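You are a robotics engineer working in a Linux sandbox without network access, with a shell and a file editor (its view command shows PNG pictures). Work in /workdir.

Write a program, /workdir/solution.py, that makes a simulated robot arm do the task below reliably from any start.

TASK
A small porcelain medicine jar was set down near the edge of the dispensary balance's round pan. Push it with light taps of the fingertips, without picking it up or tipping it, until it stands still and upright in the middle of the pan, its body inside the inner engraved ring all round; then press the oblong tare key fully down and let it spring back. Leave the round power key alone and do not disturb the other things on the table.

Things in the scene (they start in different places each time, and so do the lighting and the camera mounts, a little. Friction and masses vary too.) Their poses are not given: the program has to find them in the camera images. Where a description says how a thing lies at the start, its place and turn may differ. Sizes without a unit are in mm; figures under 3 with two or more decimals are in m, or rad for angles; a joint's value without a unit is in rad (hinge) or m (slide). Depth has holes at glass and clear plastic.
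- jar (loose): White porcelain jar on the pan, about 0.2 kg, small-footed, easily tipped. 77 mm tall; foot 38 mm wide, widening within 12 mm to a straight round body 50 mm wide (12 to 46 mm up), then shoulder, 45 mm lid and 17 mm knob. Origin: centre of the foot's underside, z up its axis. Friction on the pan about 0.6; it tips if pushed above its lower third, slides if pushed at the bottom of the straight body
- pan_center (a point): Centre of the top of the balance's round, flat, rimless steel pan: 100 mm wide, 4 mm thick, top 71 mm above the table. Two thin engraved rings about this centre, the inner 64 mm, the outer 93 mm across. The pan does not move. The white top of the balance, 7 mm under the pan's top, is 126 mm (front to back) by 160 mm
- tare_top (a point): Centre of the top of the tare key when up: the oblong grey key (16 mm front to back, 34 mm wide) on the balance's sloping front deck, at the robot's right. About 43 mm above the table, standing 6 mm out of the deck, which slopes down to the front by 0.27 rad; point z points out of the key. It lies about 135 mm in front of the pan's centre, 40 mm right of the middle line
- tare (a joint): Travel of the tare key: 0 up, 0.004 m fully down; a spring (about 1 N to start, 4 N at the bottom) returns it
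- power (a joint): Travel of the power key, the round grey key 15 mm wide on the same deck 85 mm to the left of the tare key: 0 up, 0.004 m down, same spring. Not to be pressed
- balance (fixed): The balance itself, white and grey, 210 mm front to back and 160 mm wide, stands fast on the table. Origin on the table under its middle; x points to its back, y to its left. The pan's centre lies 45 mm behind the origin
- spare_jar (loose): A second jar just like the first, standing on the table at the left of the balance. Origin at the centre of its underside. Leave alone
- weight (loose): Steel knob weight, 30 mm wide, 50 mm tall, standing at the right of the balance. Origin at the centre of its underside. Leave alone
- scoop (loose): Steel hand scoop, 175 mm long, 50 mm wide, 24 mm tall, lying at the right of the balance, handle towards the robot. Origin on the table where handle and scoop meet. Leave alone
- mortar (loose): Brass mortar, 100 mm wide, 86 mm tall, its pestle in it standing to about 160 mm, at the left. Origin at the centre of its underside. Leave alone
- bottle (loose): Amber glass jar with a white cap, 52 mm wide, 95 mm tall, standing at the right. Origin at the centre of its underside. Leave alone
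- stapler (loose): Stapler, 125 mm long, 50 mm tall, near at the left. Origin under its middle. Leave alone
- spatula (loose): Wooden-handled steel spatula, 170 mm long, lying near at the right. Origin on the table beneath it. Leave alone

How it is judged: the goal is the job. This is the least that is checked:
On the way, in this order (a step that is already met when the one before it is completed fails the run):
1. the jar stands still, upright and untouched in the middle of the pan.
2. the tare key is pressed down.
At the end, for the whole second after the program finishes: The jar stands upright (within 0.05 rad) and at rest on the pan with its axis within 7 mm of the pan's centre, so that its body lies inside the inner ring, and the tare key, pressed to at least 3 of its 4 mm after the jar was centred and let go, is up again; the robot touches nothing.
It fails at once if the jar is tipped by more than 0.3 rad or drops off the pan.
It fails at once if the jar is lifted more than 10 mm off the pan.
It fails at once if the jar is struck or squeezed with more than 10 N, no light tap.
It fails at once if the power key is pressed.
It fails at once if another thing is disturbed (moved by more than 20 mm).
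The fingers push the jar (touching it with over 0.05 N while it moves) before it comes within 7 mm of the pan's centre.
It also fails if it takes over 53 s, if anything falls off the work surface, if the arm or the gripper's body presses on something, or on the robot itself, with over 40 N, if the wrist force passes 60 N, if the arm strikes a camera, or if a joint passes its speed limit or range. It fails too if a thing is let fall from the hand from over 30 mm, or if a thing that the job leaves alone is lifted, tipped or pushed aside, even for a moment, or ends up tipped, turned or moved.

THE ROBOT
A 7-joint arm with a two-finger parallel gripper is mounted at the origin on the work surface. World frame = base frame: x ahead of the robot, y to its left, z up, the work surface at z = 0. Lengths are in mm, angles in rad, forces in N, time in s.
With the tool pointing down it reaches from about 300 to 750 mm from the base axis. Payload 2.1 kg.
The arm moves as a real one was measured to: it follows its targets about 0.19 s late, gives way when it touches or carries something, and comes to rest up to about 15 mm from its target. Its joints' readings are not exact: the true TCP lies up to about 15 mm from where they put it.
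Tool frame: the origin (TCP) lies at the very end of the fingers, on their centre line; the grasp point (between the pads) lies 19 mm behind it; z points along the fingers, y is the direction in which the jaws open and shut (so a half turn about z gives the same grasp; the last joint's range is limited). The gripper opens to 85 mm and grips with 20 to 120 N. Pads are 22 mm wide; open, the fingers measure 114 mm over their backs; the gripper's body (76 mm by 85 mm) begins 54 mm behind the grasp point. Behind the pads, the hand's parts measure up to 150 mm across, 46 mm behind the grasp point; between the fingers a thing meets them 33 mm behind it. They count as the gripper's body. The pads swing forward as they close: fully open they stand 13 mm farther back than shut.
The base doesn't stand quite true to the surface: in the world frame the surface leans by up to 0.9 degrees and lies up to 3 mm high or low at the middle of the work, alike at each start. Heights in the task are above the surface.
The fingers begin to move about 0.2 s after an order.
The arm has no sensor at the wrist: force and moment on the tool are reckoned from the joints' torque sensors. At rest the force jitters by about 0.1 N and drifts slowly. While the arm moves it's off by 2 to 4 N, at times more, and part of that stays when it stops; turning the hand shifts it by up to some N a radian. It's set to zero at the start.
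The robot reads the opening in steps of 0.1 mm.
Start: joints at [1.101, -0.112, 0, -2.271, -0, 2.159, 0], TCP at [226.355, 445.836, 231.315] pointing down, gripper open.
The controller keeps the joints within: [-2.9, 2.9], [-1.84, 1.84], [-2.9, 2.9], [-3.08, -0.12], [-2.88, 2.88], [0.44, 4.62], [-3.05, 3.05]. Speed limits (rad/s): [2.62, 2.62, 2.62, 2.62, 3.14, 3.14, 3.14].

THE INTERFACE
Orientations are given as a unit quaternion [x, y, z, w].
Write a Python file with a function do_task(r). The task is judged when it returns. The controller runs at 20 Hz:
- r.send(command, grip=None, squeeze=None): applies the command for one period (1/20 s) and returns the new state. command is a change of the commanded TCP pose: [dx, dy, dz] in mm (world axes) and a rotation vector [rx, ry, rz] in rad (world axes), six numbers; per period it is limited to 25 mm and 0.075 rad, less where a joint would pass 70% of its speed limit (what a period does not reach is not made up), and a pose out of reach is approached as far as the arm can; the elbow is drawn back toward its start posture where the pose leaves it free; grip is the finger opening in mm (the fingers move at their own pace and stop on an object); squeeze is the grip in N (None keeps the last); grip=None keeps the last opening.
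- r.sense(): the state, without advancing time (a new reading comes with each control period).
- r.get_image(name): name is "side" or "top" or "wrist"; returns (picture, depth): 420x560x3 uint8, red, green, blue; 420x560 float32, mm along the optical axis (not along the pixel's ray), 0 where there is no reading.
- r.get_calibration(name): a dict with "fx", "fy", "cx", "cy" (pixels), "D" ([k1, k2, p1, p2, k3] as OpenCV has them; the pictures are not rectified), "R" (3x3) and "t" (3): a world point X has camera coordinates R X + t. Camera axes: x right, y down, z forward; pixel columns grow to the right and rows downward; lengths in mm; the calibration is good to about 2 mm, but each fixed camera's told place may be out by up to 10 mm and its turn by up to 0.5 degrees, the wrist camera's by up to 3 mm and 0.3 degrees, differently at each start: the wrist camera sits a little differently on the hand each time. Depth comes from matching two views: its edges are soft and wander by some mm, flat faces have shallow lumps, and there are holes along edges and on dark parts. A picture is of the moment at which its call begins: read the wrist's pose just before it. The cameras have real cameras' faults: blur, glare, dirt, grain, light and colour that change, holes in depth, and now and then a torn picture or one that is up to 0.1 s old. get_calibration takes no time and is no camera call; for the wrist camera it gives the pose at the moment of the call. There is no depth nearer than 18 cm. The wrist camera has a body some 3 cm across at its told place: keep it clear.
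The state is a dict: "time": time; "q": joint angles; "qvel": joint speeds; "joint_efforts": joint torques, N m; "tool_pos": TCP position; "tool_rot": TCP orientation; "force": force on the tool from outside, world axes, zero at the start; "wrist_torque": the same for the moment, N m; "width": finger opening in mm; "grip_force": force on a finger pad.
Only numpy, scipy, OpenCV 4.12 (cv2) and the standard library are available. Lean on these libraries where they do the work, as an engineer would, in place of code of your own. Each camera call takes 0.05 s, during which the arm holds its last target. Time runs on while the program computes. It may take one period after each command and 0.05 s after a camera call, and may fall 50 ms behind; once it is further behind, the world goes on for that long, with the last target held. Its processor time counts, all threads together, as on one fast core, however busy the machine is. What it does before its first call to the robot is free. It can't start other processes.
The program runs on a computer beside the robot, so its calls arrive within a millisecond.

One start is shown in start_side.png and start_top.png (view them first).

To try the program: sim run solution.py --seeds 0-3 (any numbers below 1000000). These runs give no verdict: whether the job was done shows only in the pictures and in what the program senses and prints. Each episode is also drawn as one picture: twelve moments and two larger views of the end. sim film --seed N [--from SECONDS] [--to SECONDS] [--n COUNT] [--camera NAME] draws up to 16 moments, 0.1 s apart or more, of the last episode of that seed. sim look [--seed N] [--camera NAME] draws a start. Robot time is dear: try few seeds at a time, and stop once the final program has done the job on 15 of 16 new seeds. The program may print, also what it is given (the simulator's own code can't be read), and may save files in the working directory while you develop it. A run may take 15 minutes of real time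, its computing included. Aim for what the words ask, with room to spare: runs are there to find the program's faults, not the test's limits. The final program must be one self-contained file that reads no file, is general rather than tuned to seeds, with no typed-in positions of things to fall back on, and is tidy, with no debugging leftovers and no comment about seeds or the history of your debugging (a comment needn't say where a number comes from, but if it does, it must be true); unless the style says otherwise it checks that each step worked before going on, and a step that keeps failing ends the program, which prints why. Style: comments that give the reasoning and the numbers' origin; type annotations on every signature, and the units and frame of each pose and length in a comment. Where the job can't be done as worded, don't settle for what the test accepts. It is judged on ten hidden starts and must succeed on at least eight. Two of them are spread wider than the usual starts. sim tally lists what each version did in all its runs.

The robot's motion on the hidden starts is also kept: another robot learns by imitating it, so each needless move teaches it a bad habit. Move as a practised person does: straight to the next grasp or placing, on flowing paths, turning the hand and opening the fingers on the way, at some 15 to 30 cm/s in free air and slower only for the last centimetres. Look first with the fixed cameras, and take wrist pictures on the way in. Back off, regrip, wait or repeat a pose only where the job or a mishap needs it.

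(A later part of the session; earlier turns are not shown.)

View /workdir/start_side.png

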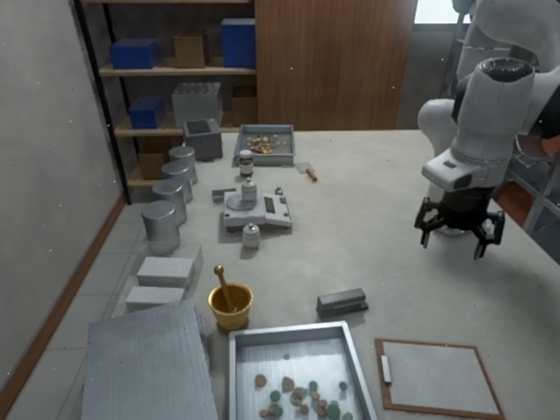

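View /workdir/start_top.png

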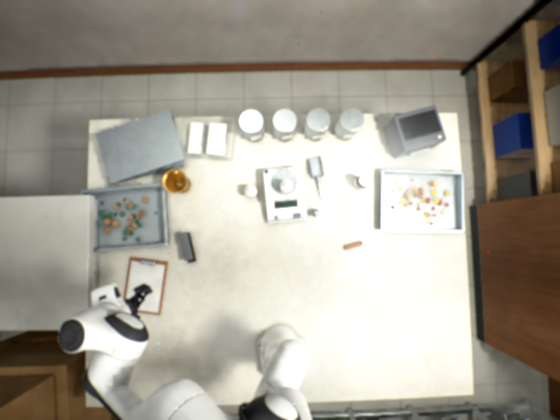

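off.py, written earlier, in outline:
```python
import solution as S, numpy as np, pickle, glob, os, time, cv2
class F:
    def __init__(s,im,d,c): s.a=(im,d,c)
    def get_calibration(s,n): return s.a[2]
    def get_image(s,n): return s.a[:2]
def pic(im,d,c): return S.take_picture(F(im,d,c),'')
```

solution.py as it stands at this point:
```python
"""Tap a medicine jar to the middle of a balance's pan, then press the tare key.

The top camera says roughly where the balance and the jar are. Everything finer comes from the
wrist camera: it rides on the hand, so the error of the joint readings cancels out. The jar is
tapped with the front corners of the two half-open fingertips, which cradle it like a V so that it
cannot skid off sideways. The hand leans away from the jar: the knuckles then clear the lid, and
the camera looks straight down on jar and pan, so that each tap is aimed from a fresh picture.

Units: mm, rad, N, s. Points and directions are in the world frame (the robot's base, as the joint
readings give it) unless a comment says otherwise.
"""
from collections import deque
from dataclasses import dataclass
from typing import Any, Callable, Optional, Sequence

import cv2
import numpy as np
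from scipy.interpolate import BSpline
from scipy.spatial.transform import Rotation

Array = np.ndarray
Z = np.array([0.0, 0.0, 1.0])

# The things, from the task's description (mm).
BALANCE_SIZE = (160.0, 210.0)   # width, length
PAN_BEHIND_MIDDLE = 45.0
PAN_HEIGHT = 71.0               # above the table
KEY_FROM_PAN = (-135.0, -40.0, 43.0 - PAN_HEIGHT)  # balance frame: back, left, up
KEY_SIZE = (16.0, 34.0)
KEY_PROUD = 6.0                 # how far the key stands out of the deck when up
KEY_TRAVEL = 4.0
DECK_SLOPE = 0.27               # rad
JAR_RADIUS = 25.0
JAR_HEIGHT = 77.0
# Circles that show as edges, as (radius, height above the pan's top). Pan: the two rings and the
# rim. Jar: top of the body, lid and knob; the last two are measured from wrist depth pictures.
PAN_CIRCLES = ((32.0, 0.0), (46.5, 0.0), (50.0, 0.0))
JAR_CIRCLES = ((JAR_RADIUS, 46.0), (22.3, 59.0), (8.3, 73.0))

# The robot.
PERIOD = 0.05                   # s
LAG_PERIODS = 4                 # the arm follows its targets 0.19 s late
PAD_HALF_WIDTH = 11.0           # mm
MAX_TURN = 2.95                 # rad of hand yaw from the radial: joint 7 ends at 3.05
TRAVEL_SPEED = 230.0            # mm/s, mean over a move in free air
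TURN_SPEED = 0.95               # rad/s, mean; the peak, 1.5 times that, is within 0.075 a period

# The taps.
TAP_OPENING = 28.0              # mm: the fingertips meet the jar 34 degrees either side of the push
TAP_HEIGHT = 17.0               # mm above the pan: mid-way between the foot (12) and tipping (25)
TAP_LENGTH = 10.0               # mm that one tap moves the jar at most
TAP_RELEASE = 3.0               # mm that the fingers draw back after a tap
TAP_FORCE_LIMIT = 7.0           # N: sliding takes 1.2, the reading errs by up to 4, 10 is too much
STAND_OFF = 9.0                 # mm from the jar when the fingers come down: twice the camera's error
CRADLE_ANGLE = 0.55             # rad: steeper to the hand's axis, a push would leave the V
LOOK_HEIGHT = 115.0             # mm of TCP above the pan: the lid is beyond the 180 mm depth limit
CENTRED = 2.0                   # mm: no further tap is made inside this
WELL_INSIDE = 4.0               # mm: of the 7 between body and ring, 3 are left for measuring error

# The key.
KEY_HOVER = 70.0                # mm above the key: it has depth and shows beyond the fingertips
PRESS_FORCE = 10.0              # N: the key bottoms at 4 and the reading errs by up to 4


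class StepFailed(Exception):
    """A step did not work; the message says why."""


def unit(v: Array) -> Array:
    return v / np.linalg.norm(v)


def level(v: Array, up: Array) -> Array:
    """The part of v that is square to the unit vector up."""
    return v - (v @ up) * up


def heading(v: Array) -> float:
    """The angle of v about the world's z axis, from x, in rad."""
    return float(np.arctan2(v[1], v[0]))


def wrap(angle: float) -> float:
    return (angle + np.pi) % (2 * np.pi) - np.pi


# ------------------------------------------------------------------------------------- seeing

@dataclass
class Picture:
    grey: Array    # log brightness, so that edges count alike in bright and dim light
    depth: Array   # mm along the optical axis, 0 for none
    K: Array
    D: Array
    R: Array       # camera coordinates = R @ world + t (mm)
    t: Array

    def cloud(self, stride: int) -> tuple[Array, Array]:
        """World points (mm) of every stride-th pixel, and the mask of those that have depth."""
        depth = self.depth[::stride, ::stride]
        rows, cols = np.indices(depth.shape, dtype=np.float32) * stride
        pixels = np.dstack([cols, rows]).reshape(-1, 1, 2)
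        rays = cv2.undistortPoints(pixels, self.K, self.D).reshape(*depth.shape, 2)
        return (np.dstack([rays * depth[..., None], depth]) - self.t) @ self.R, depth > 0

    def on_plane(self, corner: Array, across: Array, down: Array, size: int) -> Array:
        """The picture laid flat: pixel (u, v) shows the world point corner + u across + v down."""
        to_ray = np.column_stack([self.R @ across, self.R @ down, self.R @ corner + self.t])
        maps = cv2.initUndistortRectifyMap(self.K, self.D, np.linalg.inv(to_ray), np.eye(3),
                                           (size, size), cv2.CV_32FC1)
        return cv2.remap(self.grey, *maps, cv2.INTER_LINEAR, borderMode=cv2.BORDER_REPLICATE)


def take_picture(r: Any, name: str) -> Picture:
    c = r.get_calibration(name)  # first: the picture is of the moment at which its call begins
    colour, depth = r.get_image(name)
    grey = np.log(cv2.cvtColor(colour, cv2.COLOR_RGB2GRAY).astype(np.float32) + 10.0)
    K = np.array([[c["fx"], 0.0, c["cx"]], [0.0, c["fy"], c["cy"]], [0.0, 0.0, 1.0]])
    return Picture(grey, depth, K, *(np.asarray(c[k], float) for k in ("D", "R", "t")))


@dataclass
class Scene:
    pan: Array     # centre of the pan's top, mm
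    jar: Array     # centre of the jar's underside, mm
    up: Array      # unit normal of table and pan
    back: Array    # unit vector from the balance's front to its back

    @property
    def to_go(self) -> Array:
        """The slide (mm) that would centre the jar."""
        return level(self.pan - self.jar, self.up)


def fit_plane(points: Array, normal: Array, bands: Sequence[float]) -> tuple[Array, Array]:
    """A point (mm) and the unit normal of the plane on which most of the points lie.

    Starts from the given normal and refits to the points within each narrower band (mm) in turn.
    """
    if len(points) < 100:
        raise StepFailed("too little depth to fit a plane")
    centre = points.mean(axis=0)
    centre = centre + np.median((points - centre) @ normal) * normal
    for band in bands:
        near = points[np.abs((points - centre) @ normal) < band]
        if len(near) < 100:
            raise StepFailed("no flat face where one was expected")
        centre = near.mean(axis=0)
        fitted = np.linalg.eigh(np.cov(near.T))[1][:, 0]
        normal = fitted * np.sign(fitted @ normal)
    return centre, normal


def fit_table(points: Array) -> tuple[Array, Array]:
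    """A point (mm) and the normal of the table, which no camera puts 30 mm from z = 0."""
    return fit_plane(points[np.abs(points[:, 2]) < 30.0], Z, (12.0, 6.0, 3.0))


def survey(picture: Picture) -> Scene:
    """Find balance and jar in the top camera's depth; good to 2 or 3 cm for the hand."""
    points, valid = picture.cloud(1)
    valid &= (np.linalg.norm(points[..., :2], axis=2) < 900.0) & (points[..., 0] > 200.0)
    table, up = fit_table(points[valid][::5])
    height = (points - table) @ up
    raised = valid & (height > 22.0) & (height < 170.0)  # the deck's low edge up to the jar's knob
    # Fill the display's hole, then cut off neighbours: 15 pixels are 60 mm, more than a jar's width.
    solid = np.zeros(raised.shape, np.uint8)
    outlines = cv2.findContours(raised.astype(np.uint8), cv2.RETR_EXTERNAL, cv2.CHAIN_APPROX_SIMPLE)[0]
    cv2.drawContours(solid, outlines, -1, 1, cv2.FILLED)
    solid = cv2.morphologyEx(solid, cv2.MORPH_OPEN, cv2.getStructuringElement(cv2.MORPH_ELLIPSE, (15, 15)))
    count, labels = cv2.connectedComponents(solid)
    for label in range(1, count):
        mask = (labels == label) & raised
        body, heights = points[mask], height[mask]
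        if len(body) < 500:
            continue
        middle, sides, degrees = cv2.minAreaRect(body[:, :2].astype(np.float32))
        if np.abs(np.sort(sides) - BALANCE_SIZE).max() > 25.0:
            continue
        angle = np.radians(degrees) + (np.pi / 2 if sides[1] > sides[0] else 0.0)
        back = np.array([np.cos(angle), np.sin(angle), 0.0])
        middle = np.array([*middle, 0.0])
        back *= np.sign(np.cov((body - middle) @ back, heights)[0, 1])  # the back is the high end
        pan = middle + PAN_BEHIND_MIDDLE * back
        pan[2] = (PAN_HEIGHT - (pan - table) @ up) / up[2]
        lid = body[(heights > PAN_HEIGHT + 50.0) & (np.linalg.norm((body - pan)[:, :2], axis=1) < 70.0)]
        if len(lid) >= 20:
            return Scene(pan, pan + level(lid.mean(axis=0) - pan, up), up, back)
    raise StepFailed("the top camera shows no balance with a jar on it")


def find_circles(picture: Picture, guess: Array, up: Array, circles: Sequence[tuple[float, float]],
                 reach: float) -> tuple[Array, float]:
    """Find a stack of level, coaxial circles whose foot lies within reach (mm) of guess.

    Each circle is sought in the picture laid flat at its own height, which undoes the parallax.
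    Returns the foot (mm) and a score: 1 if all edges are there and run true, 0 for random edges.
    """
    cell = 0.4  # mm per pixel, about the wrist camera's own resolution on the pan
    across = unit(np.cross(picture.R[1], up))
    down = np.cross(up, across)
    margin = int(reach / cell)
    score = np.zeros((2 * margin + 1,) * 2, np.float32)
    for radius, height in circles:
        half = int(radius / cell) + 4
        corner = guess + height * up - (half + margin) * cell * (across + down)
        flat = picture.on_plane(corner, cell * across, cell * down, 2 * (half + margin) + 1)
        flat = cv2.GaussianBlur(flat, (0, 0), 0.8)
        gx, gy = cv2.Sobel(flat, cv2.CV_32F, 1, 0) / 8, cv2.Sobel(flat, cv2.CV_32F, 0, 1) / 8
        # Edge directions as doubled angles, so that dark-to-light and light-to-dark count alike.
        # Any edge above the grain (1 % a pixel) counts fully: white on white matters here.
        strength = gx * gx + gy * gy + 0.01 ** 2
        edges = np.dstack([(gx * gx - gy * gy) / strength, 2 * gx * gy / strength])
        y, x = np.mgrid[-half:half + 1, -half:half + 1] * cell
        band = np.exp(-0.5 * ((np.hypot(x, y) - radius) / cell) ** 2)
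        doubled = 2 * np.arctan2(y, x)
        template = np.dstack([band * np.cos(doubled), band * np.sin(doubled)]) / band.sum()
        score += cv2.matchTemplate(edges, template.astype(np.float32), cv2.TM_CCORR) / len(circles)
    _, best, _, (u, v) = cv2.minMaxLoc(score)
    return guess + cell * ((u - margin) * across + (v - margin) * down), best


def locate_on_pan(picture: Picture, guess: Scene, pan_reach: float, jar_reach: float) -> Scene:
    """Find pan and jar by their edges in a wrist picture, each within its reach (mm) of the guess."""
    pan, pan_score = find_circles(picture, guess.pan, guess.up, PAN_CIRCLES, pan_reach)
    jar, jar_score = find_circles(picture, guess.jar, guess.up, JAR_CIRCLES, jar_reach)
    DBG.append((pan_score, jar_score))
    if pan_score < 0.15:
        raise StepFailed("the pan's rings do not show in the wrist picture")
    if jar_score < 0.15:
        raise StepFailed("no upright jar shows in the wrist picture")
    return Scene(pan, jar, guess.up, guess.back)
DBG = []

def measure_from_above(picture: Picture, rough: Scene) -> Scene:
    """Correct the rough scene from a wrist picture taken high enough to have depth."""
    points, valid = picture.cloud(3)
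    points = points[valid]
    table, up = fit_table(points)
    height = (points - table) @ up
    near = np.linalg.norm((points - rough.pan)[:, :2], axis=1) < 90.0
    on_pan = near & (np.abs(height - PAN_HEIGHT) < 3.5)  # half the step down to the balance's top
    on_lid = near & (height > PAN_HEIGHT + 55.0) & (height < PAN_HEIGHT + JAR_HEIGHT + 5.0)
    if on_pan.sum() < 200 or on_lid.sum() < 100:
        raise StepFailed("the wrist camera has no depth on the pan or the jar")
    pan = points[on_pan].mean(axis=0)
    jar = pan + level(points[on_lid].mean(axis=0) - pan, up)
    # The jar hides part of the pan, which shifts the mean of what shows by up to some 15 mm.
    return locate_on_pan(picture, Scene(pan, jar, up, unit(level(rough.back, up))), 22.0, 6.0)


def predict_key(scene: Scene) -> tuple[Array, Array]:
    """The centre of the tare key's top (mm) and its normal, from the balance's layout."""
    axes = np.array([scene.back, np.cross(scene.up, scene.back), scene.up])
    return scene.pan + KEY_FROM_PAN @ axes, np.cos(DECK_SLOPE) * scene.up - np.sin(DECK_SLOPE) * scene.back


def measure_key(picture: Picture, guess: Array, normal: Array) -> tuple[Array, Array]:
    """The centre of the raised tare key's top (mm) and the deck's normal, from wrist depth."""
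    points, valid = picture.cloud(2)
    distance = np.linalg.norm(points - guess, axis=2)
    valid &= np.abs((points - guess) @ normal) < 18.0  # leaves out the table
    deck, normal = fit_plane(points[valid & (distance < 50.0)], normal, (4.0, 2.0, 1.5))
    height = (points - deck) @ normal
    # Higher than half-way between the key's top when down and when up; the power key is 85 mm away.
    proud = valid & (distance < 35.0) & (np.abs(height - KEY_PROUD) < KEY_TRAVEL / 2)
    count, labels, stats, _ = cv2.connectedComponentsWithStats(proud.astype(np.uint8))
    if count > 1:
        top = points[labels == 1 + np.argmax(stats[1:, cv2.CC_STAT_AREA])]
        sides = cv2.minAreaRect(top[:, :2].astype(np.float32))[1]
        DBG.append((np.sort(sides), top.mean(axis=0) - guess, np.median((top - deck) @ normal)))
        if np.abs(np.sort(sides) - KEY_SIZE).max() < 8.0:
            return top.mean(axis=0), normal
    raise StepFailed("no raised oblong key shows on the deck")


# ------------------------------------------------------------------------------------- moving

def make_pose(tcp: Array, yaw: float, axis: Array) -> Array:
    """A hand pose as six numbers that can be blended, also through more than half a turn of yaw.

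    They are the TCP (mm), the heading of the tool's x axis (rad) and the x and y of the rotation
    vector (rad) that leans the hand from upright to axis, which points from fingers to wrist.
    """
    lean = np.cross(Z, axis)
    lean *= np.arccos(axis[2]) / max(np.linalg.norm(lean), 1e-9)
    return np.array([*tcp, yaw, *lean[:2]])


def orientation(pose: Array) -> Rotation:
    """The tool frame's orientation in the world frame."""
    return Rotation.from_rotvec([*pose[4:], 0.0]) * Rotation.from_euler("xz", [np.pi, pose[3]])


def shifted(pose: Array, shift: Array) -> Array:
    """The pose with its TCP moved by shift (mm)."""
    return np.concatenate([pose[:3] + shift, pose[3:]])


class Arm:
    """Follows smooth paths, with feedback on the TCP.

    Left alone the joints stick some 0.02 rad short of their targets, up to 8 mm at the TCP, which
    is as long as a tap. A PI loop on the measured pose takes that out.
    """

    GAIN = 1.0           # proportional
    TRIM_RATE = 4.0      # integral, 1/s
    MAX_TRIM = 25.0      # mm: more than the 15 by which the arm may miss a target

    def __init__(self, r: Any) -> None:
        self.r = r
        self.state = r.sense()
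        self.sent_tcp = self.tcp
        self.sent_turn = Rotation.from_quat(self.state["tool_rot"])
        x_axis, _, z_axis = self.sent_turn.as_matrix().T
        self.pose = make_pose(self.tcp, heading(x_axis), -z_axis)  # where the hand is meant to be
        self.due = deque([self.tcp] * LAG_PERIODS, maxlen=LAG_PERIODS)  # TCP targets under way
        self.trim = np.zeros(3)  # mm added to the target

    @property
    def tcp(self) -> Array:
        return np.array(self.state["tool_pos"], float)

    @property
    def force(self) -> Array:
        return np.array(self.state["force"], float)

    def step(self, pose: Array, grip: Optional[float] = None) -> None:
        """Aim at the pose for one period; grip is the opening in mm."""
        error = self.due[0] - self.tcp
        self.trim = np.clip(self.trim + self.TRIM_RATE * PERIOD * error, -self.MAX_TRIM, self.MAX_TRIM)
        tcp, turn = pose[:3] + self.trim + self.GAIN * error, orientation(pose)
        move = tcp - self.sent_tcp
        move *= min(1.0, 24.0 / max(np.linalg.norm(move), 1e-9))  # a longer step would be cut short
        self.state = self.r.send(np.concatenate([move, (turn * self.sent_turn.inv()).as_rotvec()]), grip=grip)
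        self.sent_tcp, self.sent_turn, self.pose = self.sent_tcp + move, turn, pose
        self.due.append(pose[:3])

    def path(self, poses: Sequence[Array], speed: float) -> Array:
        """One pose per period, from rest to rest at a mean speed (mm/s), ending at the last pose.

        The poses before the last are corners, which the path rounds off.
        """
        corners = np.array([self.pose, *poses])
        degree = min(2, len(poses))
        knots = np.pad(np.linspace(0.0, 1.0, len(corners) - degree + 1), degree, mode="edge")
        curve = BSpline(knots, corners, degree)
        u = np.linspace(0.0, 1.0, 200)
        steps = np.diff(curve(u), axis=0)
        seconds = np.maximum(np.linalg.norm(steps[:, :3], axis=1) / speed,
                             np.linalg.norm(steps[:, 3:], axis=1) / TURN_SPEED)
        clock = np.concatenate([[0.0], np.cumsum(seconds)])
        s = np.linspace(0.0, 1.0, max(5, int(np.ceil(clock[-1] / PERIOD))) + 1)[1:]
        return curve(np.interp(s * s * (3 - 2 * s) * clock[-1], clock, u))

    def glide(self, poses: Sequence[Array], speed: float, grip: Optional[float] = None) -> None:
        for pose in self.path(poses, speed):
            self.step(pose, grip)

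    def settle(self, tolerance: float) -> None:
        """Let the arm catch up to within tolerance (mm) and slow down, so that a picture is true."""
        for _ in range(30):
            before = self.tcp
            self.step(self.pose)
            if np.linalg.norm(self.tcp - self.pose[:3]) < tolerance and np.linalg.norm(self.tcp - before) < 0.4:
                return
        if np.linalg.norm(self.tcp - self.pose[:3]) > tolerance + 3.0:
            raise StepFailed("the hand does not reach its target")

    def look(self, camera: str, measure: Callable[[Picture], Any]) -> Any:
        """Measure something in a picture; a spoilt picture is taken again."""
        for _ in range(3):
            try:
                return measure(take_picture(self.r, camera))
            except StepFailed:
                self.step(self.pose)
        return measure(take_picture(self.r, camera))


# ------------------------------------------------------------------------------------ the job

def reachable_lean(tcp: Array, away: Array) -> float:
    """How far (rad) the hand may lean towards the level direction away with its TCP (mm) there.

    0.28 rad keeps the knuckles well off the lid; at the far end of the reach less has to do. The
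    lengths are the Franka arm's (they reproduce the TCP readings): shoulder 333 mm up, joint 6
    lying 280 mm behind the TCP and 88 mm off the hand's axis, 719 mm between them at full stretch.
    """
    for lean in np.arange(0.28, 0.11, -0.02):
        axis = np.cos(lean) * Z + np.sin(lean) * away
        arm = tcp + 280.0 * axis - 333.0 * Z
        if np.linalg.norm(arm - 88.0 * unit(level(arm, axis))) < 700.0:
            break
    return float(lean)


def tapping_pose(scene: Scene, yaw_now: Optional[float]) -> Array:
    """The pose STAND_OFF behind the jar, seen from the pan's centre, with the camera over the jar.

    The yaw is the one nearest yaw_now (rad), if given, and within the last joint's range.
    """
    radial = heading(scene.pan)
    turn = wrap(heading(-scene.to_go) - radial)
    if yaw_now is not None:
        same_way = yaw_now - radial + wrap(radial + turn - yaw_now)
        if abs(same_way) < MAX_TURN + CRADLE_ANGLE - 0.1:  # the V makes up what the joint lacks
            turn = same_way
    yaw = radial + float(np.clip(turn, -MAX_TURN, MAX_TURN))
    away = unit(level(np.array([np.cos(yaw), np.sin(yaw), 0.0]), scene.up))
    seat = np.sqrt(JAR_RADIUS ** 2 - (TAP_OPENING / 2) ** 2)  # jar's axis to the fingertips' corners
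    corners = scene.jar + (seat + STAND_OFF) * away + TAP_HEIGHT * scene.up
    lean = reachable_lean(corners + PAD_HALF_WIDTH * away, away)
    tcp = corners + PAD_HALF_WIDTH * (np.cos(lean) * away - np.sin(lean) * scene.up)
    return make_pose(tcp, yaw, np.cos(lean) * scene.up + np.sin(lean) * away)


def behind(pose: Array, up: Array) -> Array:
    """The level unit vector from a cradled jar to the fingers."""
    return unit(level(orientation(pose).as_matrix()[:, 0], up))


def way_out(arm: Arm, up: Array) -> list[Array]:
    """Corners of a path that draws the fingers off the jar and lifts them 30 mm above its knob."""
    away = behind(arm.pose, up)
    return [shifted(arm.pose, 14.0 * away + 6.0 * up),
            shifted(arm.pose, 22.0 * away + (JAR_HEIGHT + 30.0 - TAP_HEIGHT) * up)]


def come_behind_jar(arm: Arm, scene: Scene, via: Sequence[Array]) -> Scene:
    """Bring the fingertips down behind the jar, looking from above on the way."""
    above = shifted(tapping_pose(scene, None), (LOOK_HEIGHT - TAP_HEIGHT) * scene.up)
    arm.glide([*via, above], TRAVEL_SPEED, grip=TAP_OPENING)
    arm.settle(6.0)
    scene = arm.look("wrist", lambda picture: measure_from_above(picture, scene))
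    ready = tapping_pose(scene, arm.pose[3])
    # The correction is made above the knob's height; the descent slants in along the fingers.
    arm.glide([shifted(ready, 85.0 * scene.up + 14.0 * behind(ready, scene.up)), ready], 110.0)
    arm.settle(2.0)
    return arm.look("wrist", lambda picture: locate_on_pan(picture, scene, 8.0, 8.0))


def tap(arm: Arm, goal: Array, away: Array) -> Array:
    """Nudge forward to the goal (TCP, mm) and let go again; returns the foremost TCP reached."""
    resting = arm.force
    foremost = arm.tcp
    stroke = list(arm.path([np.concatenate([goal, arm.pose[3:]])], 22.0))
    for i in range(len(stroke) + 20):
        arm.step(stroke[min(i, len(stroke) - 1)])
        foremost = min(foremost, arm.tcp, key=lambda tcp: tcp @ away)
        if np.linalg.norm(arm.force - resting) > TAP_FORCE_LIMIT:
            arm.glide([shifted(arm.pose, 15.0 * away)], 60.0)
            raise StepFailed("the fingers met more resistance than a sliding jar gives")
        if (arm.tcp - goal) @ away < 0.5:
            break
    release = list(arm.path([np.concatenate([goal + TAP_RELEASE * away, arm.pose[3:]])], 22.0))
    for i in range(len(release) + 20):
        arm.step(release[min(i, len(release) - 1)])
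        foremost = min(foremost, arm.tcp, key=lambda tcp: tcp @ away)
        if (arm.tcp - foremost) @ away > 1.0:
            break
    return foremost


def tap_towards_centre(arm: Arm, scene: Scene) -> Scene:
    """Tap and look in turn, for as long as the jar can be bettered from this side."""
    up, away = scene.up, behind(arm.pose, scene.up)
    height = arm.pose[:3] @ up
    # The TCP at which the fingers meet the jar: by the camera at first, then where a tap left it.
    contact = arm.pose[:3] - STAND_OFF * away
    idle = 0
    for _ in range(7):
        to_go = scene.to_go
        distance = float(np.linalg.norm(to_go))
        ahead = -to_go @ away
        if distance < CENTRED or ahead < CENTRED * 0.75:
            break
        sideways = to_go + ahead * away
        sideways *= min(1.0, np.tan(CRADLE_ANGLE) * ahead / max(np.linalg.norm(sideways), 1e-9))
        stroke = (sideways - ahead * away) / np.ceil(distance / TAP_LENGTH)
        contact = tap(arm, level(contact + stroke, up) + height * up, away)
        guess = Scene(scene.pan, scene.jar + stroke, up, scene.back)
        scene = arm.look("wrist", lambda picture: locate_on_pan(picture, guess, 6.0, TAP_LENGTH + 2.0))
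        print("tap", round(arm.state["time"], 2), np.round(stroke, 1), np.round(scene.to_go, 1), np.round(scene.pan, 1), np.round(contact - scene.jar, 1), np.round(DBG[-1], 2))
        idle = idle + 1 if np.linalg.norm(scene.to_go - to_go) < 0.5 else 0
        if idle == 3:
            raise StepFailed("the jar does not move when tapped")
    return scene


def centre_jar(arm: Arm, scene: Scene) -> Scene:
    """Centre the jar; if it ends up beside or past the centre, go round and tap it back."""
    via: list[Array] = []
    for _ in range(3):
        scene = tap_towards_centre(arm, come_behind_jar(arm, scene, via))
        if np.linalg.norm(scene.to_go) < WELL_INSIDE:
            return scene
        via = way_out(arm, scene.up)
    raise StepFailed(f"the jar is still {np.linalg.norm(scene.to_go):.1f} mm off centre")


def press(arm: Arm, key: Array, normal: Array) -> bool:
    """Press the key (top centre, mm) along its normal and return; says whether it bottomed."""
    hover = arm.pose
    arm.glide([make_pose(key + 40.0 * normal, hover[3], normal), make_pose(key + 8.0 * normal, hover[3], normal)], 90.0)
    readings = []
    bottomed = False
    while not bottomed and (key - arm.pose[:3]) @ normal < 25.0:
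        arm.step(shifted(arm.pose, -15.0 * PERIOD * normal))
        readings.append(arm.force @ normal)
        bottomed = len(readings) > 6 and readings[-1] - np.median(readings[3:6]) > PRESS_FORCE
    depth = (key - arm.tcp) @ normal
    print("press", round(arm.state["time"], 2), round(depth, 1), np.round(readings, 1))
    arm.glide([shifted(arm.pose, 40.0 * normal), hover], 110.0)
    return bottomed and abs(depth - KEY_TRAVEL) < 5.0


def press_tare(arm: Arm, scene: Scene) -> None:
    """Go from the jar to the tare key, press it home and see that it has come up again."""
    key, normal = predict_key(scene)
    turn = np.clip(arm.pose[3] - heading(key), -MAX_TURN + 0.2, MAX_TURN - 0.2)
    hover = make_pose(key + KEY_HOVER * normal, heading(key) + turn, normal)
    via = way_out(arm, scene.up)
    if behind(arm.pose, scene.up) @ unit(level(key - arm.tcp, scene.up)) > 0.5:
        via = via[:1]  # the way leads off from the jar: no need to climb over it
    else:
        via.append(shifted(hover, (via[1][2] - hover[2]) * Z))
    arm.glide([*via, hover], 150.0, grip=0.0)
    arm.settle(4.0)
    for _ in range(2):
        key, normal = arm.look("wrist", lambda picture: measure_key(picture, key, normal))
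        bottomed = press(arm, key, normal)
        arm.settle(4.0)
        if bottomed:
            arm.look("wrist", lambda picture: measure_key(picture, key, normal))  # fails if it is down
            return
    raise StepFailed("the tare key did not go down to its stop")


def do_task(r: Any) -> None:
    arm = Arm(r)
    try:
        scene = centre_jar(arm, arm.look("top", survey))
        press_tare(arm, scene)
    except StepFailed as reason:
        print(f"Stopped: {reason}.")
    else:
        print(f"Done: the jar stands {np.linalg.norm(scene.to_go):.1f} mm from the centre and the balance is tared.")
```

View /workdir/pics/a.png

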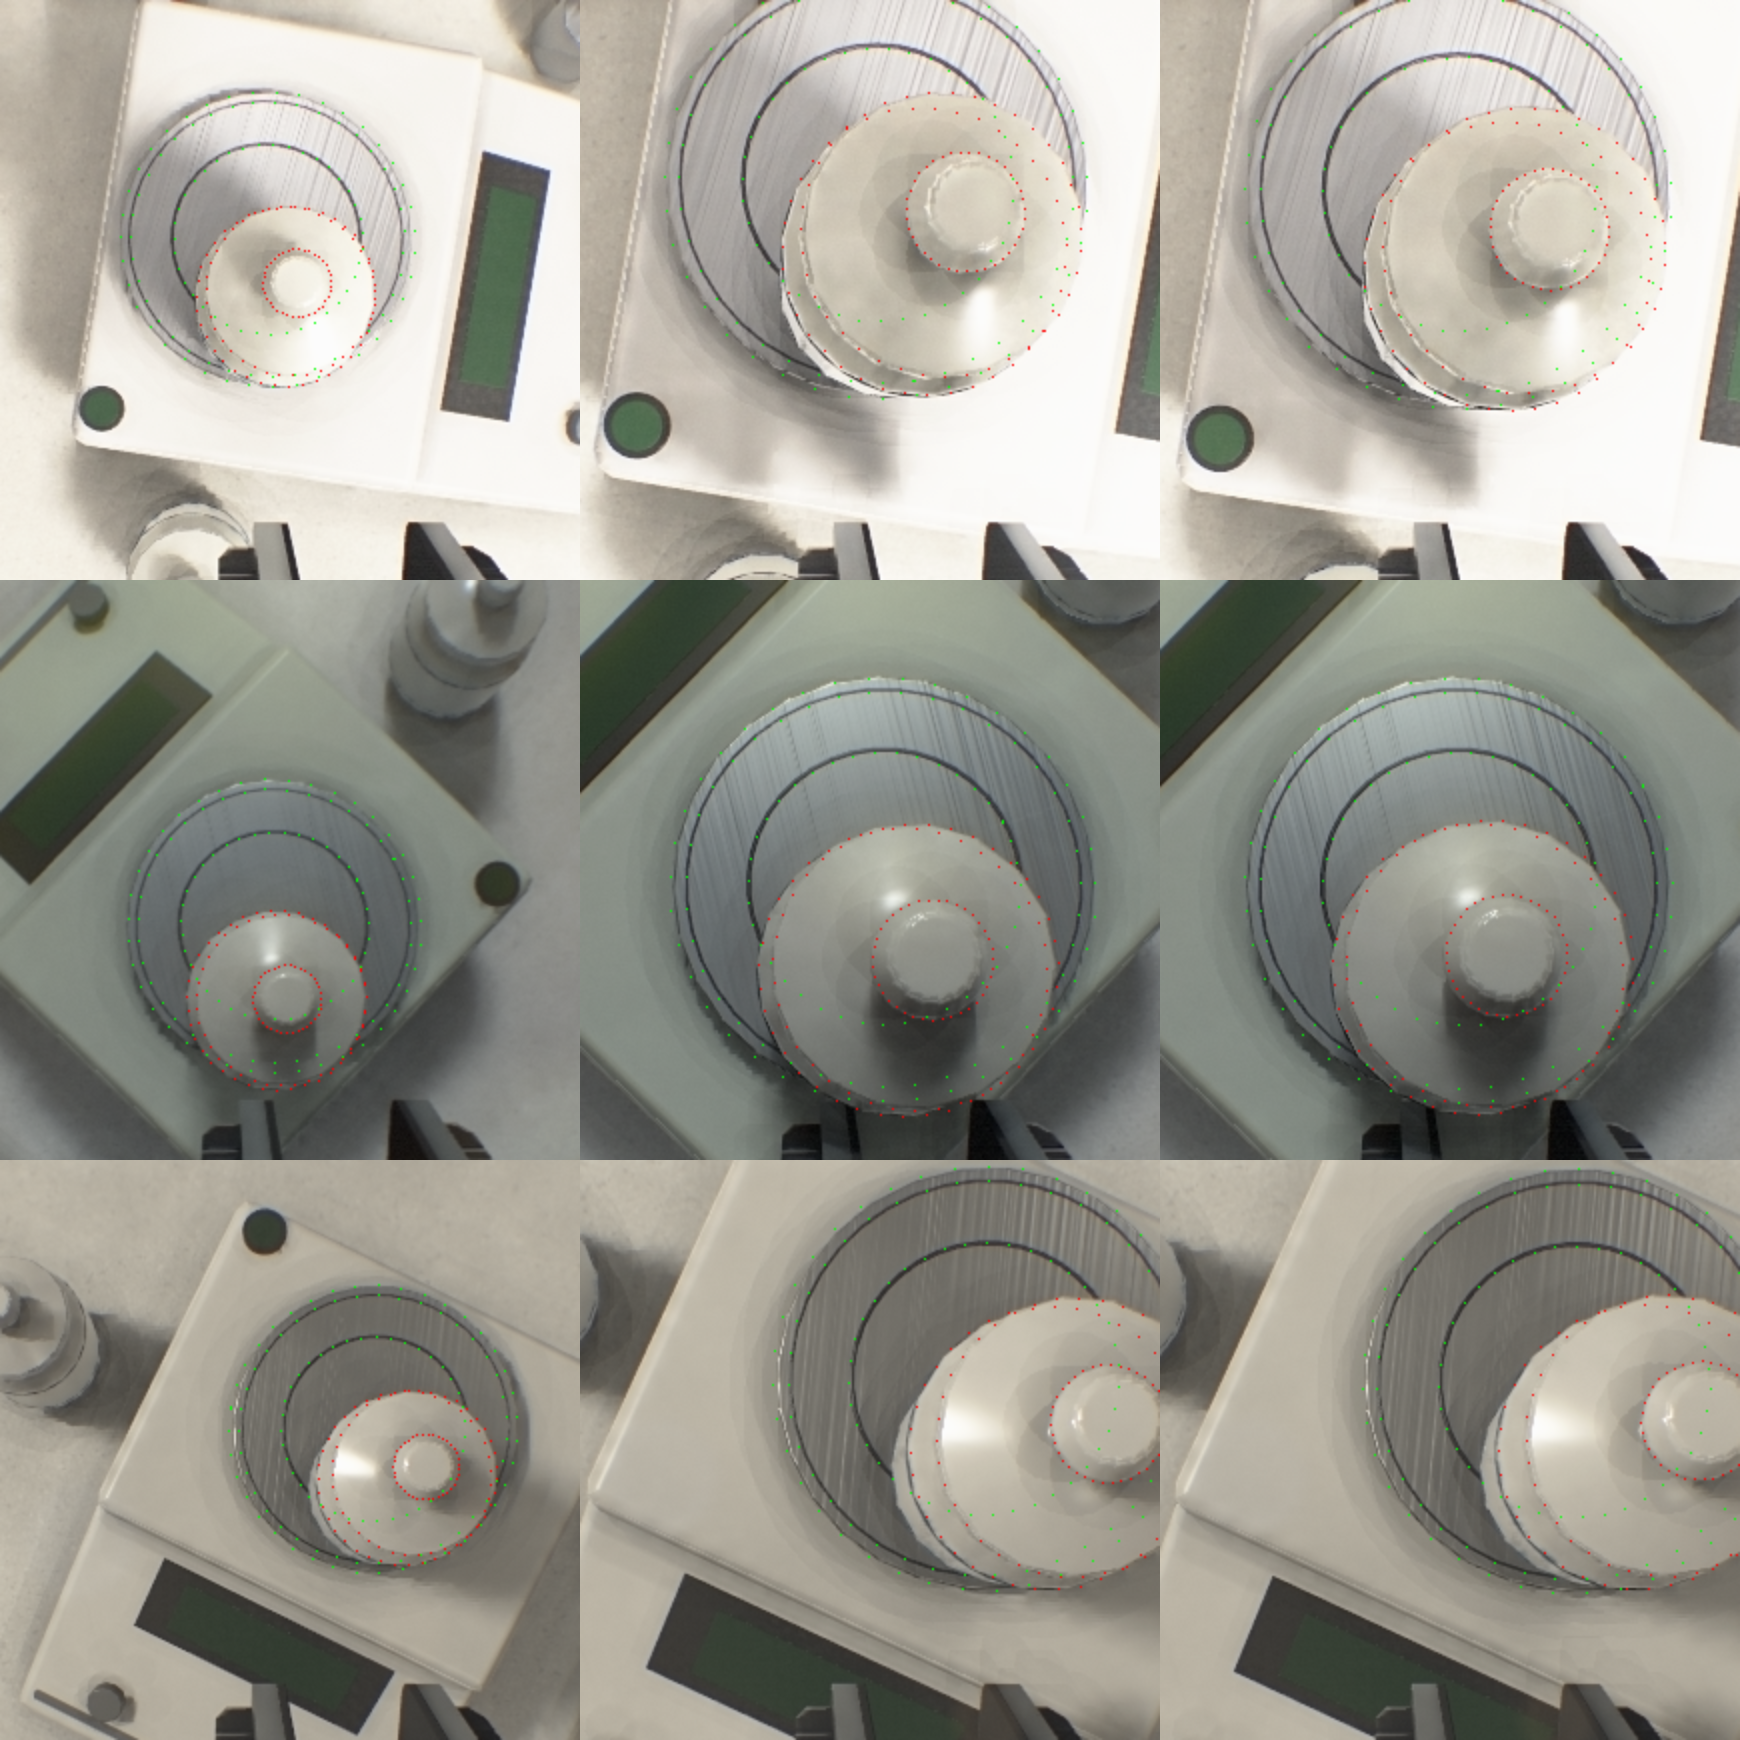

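```bash
cd /workdir; cat > off2.py <<'E'
from off import *
L=[]
for f in sorted(glob.glob('data/p1*'),key=os.path.getmtime):
    log,pics,(pan,jar,yb,pl)=pickle.load(open(f,'rb'))
    w=[p for p in pics if p[0]=='wrist']
    sc=S.Scene(np.r_[pan,71],np.r_[jar,71],S.Z,np.array([np.cos(yb),np.sin(yb),0]))
    for i,p in enumerate(w[1:6]):
        P=pic(*p[1:4]); sc=S.measure_from_above(P,sc) if i<2 else S.locate_on_pan(P,sc,6,12)
        if i in(0,3,4):L.append((P,sc))
for o,r0,h in(('pan',32,0),('pan',46.5,0),('pan',50,0),('jar',25,46),('jar',25,44),('jar',22.5,59),('jar',22.5,60),('jar',8,73),('jar',8,75)):
    rs=r0+np.arange(-2,.9,.25)
    M=np.array([[S.find_circles(P,getattr(sc,o),sc.up,((r,h),),1.3)[1] for r in rs] for P,sc in L])
    print(o,h,rs[M.argmax(1)],M.mean(0))
E
python3 off2.py
cat > dev.py <<'E'
import sys; sys.path.insert(0,'/workdir')
import numpy as np, pickle, time, solution as S
class Rec:
    def __init__(s,r): s.r=r; s.log=[]; s.pics=[]
    def sense(s): return s.r.sense()
    def send(s,c,grip=None,squeeze=None):
        st=s.r.send(c,grip=grip,squeeze=squeeze); s.log.append([st,np.array(c),None]); return st
    def get_calibration(s,n): s.c=s.r.get_calibration(n); return s.c
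    def get_image(s,n):
        st=s.r.sense(); im,d=s.r.get_image(n); s.pics.append((n,im,d,s.c,st)); return im,d
def do_task(r):
    np.set_printoptions(suppress=True,linewidth=200)
    R=Rec(r); o=S.Arm.step; scenes=[]; arms=[]
    def step(self,pose,grip=None):
        due=self.due[0]; o(self,pose,grip); R.log[-1][2]=(pose,self.due[0]); arms[:]=[self]
    S.Arm.step=step
    lo=S.locate_on_pan
    def loc(*a):
        sc=lo(*a); scenes.append((len(R.pics)-1,sc)); return sc
    S.locate_on_pan=loc
    try: S.do_task(R)
    finally:
        S.Arm.step=o; S.locate_on_pan=lo
        print('time',r.sense()['time'])
        pickle.dump((R.log,R.pics,[(i,vars(s)) for i,s in scenes]),open('data/run_%d.pkl'%(time.time()*1000),'wb'))
E
```

```text
pan 0 [31.25 32.75 32.75 32.75 31.75 31.75 31.   32.75 32.75] [0.36 0.42 0.47 0.51 0.53 0.53 0.53 0.53 0.54 0.54 0.53 0.54]
pan 0 [47.25 46.75 46.75 47.25 47.   46.75 47.25 46.   47.  ] [0.35 0.39 0.45 0.52 0.59 0.62 0.62 0.63 0.64 0.64 0.65 0.64]
pan 0 [49.5  48.25 48.25 48.25 48.25 48.5  49.75 50.25 50.25] [0.59 0.6  0.6  0.59 0.57 0.57 0.57 0.56 0.56 0.57 0.56 0.55]
jar 46 [23.5  24.5  24.5  24.5  24.25 24.25 25.25 25.5  25.5 ] [0.43 0.45 0.48 0.52 0.55 0.58 0.61 0.6  0.59 0.6  0.58 0.55]
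jar 44 [25.   24.5  25.   24.75 25.75 25.75 25.5  25.75 25.75] [0.4  0.45 0.47 0.48 0.49 0.51 0.55 0.58 0.6  0.59 0.59 0.58]
jar 59 [21.75 21.75 22.   23.   22.   21.75 22.   22.   22.  ] [0.34 0.37 0.41 0.51 0.62 0.69 0.71 0.67 0.61 0.57 0.56 0.54]
jar 60 [21.75 21.75 21.75 21.75 21.75 21.75 21.75 21.75 21.75] [0.36 0.39 0.47 0.58 0.67 0.71 0.68 0.63 0.58 0.55 0.54 0.51]
jar 73 [6.25 8.25 8.25 6.5  6.5  6.5  7.   7.75 7.75] [0.55 0.57 0.58 0.57 0.58 0.56 0.52 0.49 0.48 0.47 0.43 0.4 ]
jar 75 [6.   8.   8.25 6.5  6.25 6.25 7.25 7.5  7.5 ] [0.57 0.58 0.58 0.57 0.57 0.54 0.5  0.48 0.48 0.45 0.4  0.36]
```

```bash
cd /workdir; sed -i 's/(22.3, 59.0), (8.3, 73.0)/(21.9, 60.0), (7.0, 75.0)/; s/- radius) \/ cell) \*\* 2)/- radius) \/ 0.7) ** 2)/; s/0.01 \*\* 2/0.02 ** 2/; s/(1 % a pixel)/(2 % a pixel)/' solution.py; OMP_NUM_THREADS=1 python3 off.py | tail -27; sim run dev.py --seeds 1-2
```

```text
[595.64  26.04  79.17] [ -2.98 -25.63   0.19] [0.53 0.4 ] 0.054
(array([455.48,  35.49,  47.3 ]), array([-0.28,  0.1 ,  0.95])) (array([15.88, 32.77]), array([-0.24,  3.13, -0.34]), np.float64(5.854084466261005))
[595.51  25.96  79.23] [ -2.94 -25.87   0.2 ] [0.53 0.39] 0.038
[594.47  26.96  79.19] [ -3.41 -26.2    0.19] [0.53 0.32] 0.027
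[593.82  27.89  79.17] [ -3.05 -24.23   0.18] [0.41 0.28] 0.025
[593.75  27.49  79.17] [ -3.12 -24.62   0.18] [0.41 0.28] 0.025
[593.75  27.49  79.17] [ -3.12 -24.62   0.18] [0.4  0.28] 0.025
[594.07  27.03  79.18] [ -2.4  -25.16   0.2 ] [0.39 0.27] 0.025
[594.15  27.42  79.18] [ -2.72 -24.69   0.19] [0.41 0.27] 0.025
[616.8  162.75  76.01] [-19.76  15.08  -0.57] [0.51 0.51] 0.037
(array([498.41,  84.52,  47.56]), array([-0.27, -0.06,  0.96])) (array([16.28, 33.36]), array([-2.63,  1.94, -0.48]), np.float64(5.850503020960934))
[616.82 162.94  75.96] [-19.91  15.27  -0.57] [0.51 0.51] 0.036
[615.97 163.87  75.93] [-19.76  14.73  -0.56] [0.53 0.47] 0.025
[615.82 164.42  75.92] [-18.42  13.05  -0.51] [0.52 0.44] 0.024
[615.82 164.42  75.92] [-18.42  13.05  -0.51] [0.52 0.43] 0.025
[615.82 164.42  75.92] [-18.22  13.4   -0.51] [0.52 0.41] 0.024
[615.82 164.42  75.92] [-18.22  13.4   -0.51] [0.51 0.39] 0.025
[616.02 164.77  75.92] [-17.87  13.2   -0.5 ] [0.52 0.43] 0.025
[ 636.06 -104.25   78.79] [21.48  4.34  0.22] [0.55 0.51] 0.038
no raised oblong key shows on the deck
[ 636.22 -104.24   78.81] [21.57  4.34  0.23] [0.55 0.51] 0.037
[ 636.11 -103.45   78.8 ] [22.08  3.6   0.24] [0.5  0.49] 0.026
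[ 635.66 -103.11   78.79] [22.08  3.6   0.24] [0.47 0.46] 0.026
[ 635.66 -103.11   78.79] [22.08  3.6   0.24] [0.48 0.46] 0.025
[ 635.66 -103.11   78.79] [22.08  3.6   0.24] [0.45 0.46] 0.026
[ 635.26 -103.16   78.78] [21.69  3.55  0.24] [0.4  0.47] 0.026
[ 635.66 -103.11   78.79] [22.08  3.6   0.24] [0.47 0.47] 0.025
seed 1: ran (16.7 s)
  peaks (forces smoothed over 0.04 s; joint_speed as a share of its limit): {'wrist_N': 8.66, 'joint_speed': 0.65}
  printed:
    tap 7.85 [-6.7  4.9 -0.2] [-13.4  13.7  -0.4] [615.4 164.5  75.6] [ 24.4 -15.5  18.8] [0.5  0.42]
    tap 9.5 [-6.7  6.9 -0.2] [-8.7  6.9 -0.2] [614.6 164.6  75.6] [ 23.8 -14.8  14.6] [0.49 0.45]
    tap 10.7 [-4.3  3.4 -0.1] [-3.3  2.2 -0.1] [614.9 164.4  75.6] [ 23.6 -14.9  14.6] [0.48 0.45]
    tap 11.85 [-3.3  2.2 -0.1] [-0.4 -1.2  0. ] [615.1 164.7  75.6] [ 24.  -14.8  14.6] [0.49 0.46]
    Stopped: the hand does not reach its target.
    time 15.4
seed 2: ran (18.55 s)
  peaks (forces smoothed over 0.04 s; joint_speed as a share of its limit): {'wrist_N': 32.15, 'joint_speed': 0.37}
  printed:
    tap 8.9 [7.2 0.7 0.1] [13.9  4.6  0.1] [ 635.1 -103.1   78.8] [-27.2  -4.9  12.9] [0.45 0.48]
    tap 10.15 [6.9 2.3 0.1] [6.9 2.7 0.1] [ 635.4 -102.6   78.8] [-27.   -4.7  15.3] [0.44 0.47]
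    tap 11.25 [6.9 2.7 0.1] [-0.4 -0.1 -0. ] [ 635.4 -102.6   78.8] [-26.6  -4.4  16.1] [0.44 0.5 ]
    press 14.95 3.7 [-1.2  1.2 48.3  2.6  0.3 -0.9 -0.3 -0.2 -0.6 -0.3 -0.4  0.8  1.   1.4  2.   2.5  2.8  2.6  2.6  2.9  3.4  4.  18.8]
    Done: the jar stands 0.4 mm from the centre and the balance is tared.
    time 17.25
seed 1 drawn, picture: /workdir/pics/film_23_1.png
seed 2 drawn, picture: /workdir/pics/film_23_2.png
2 run
```

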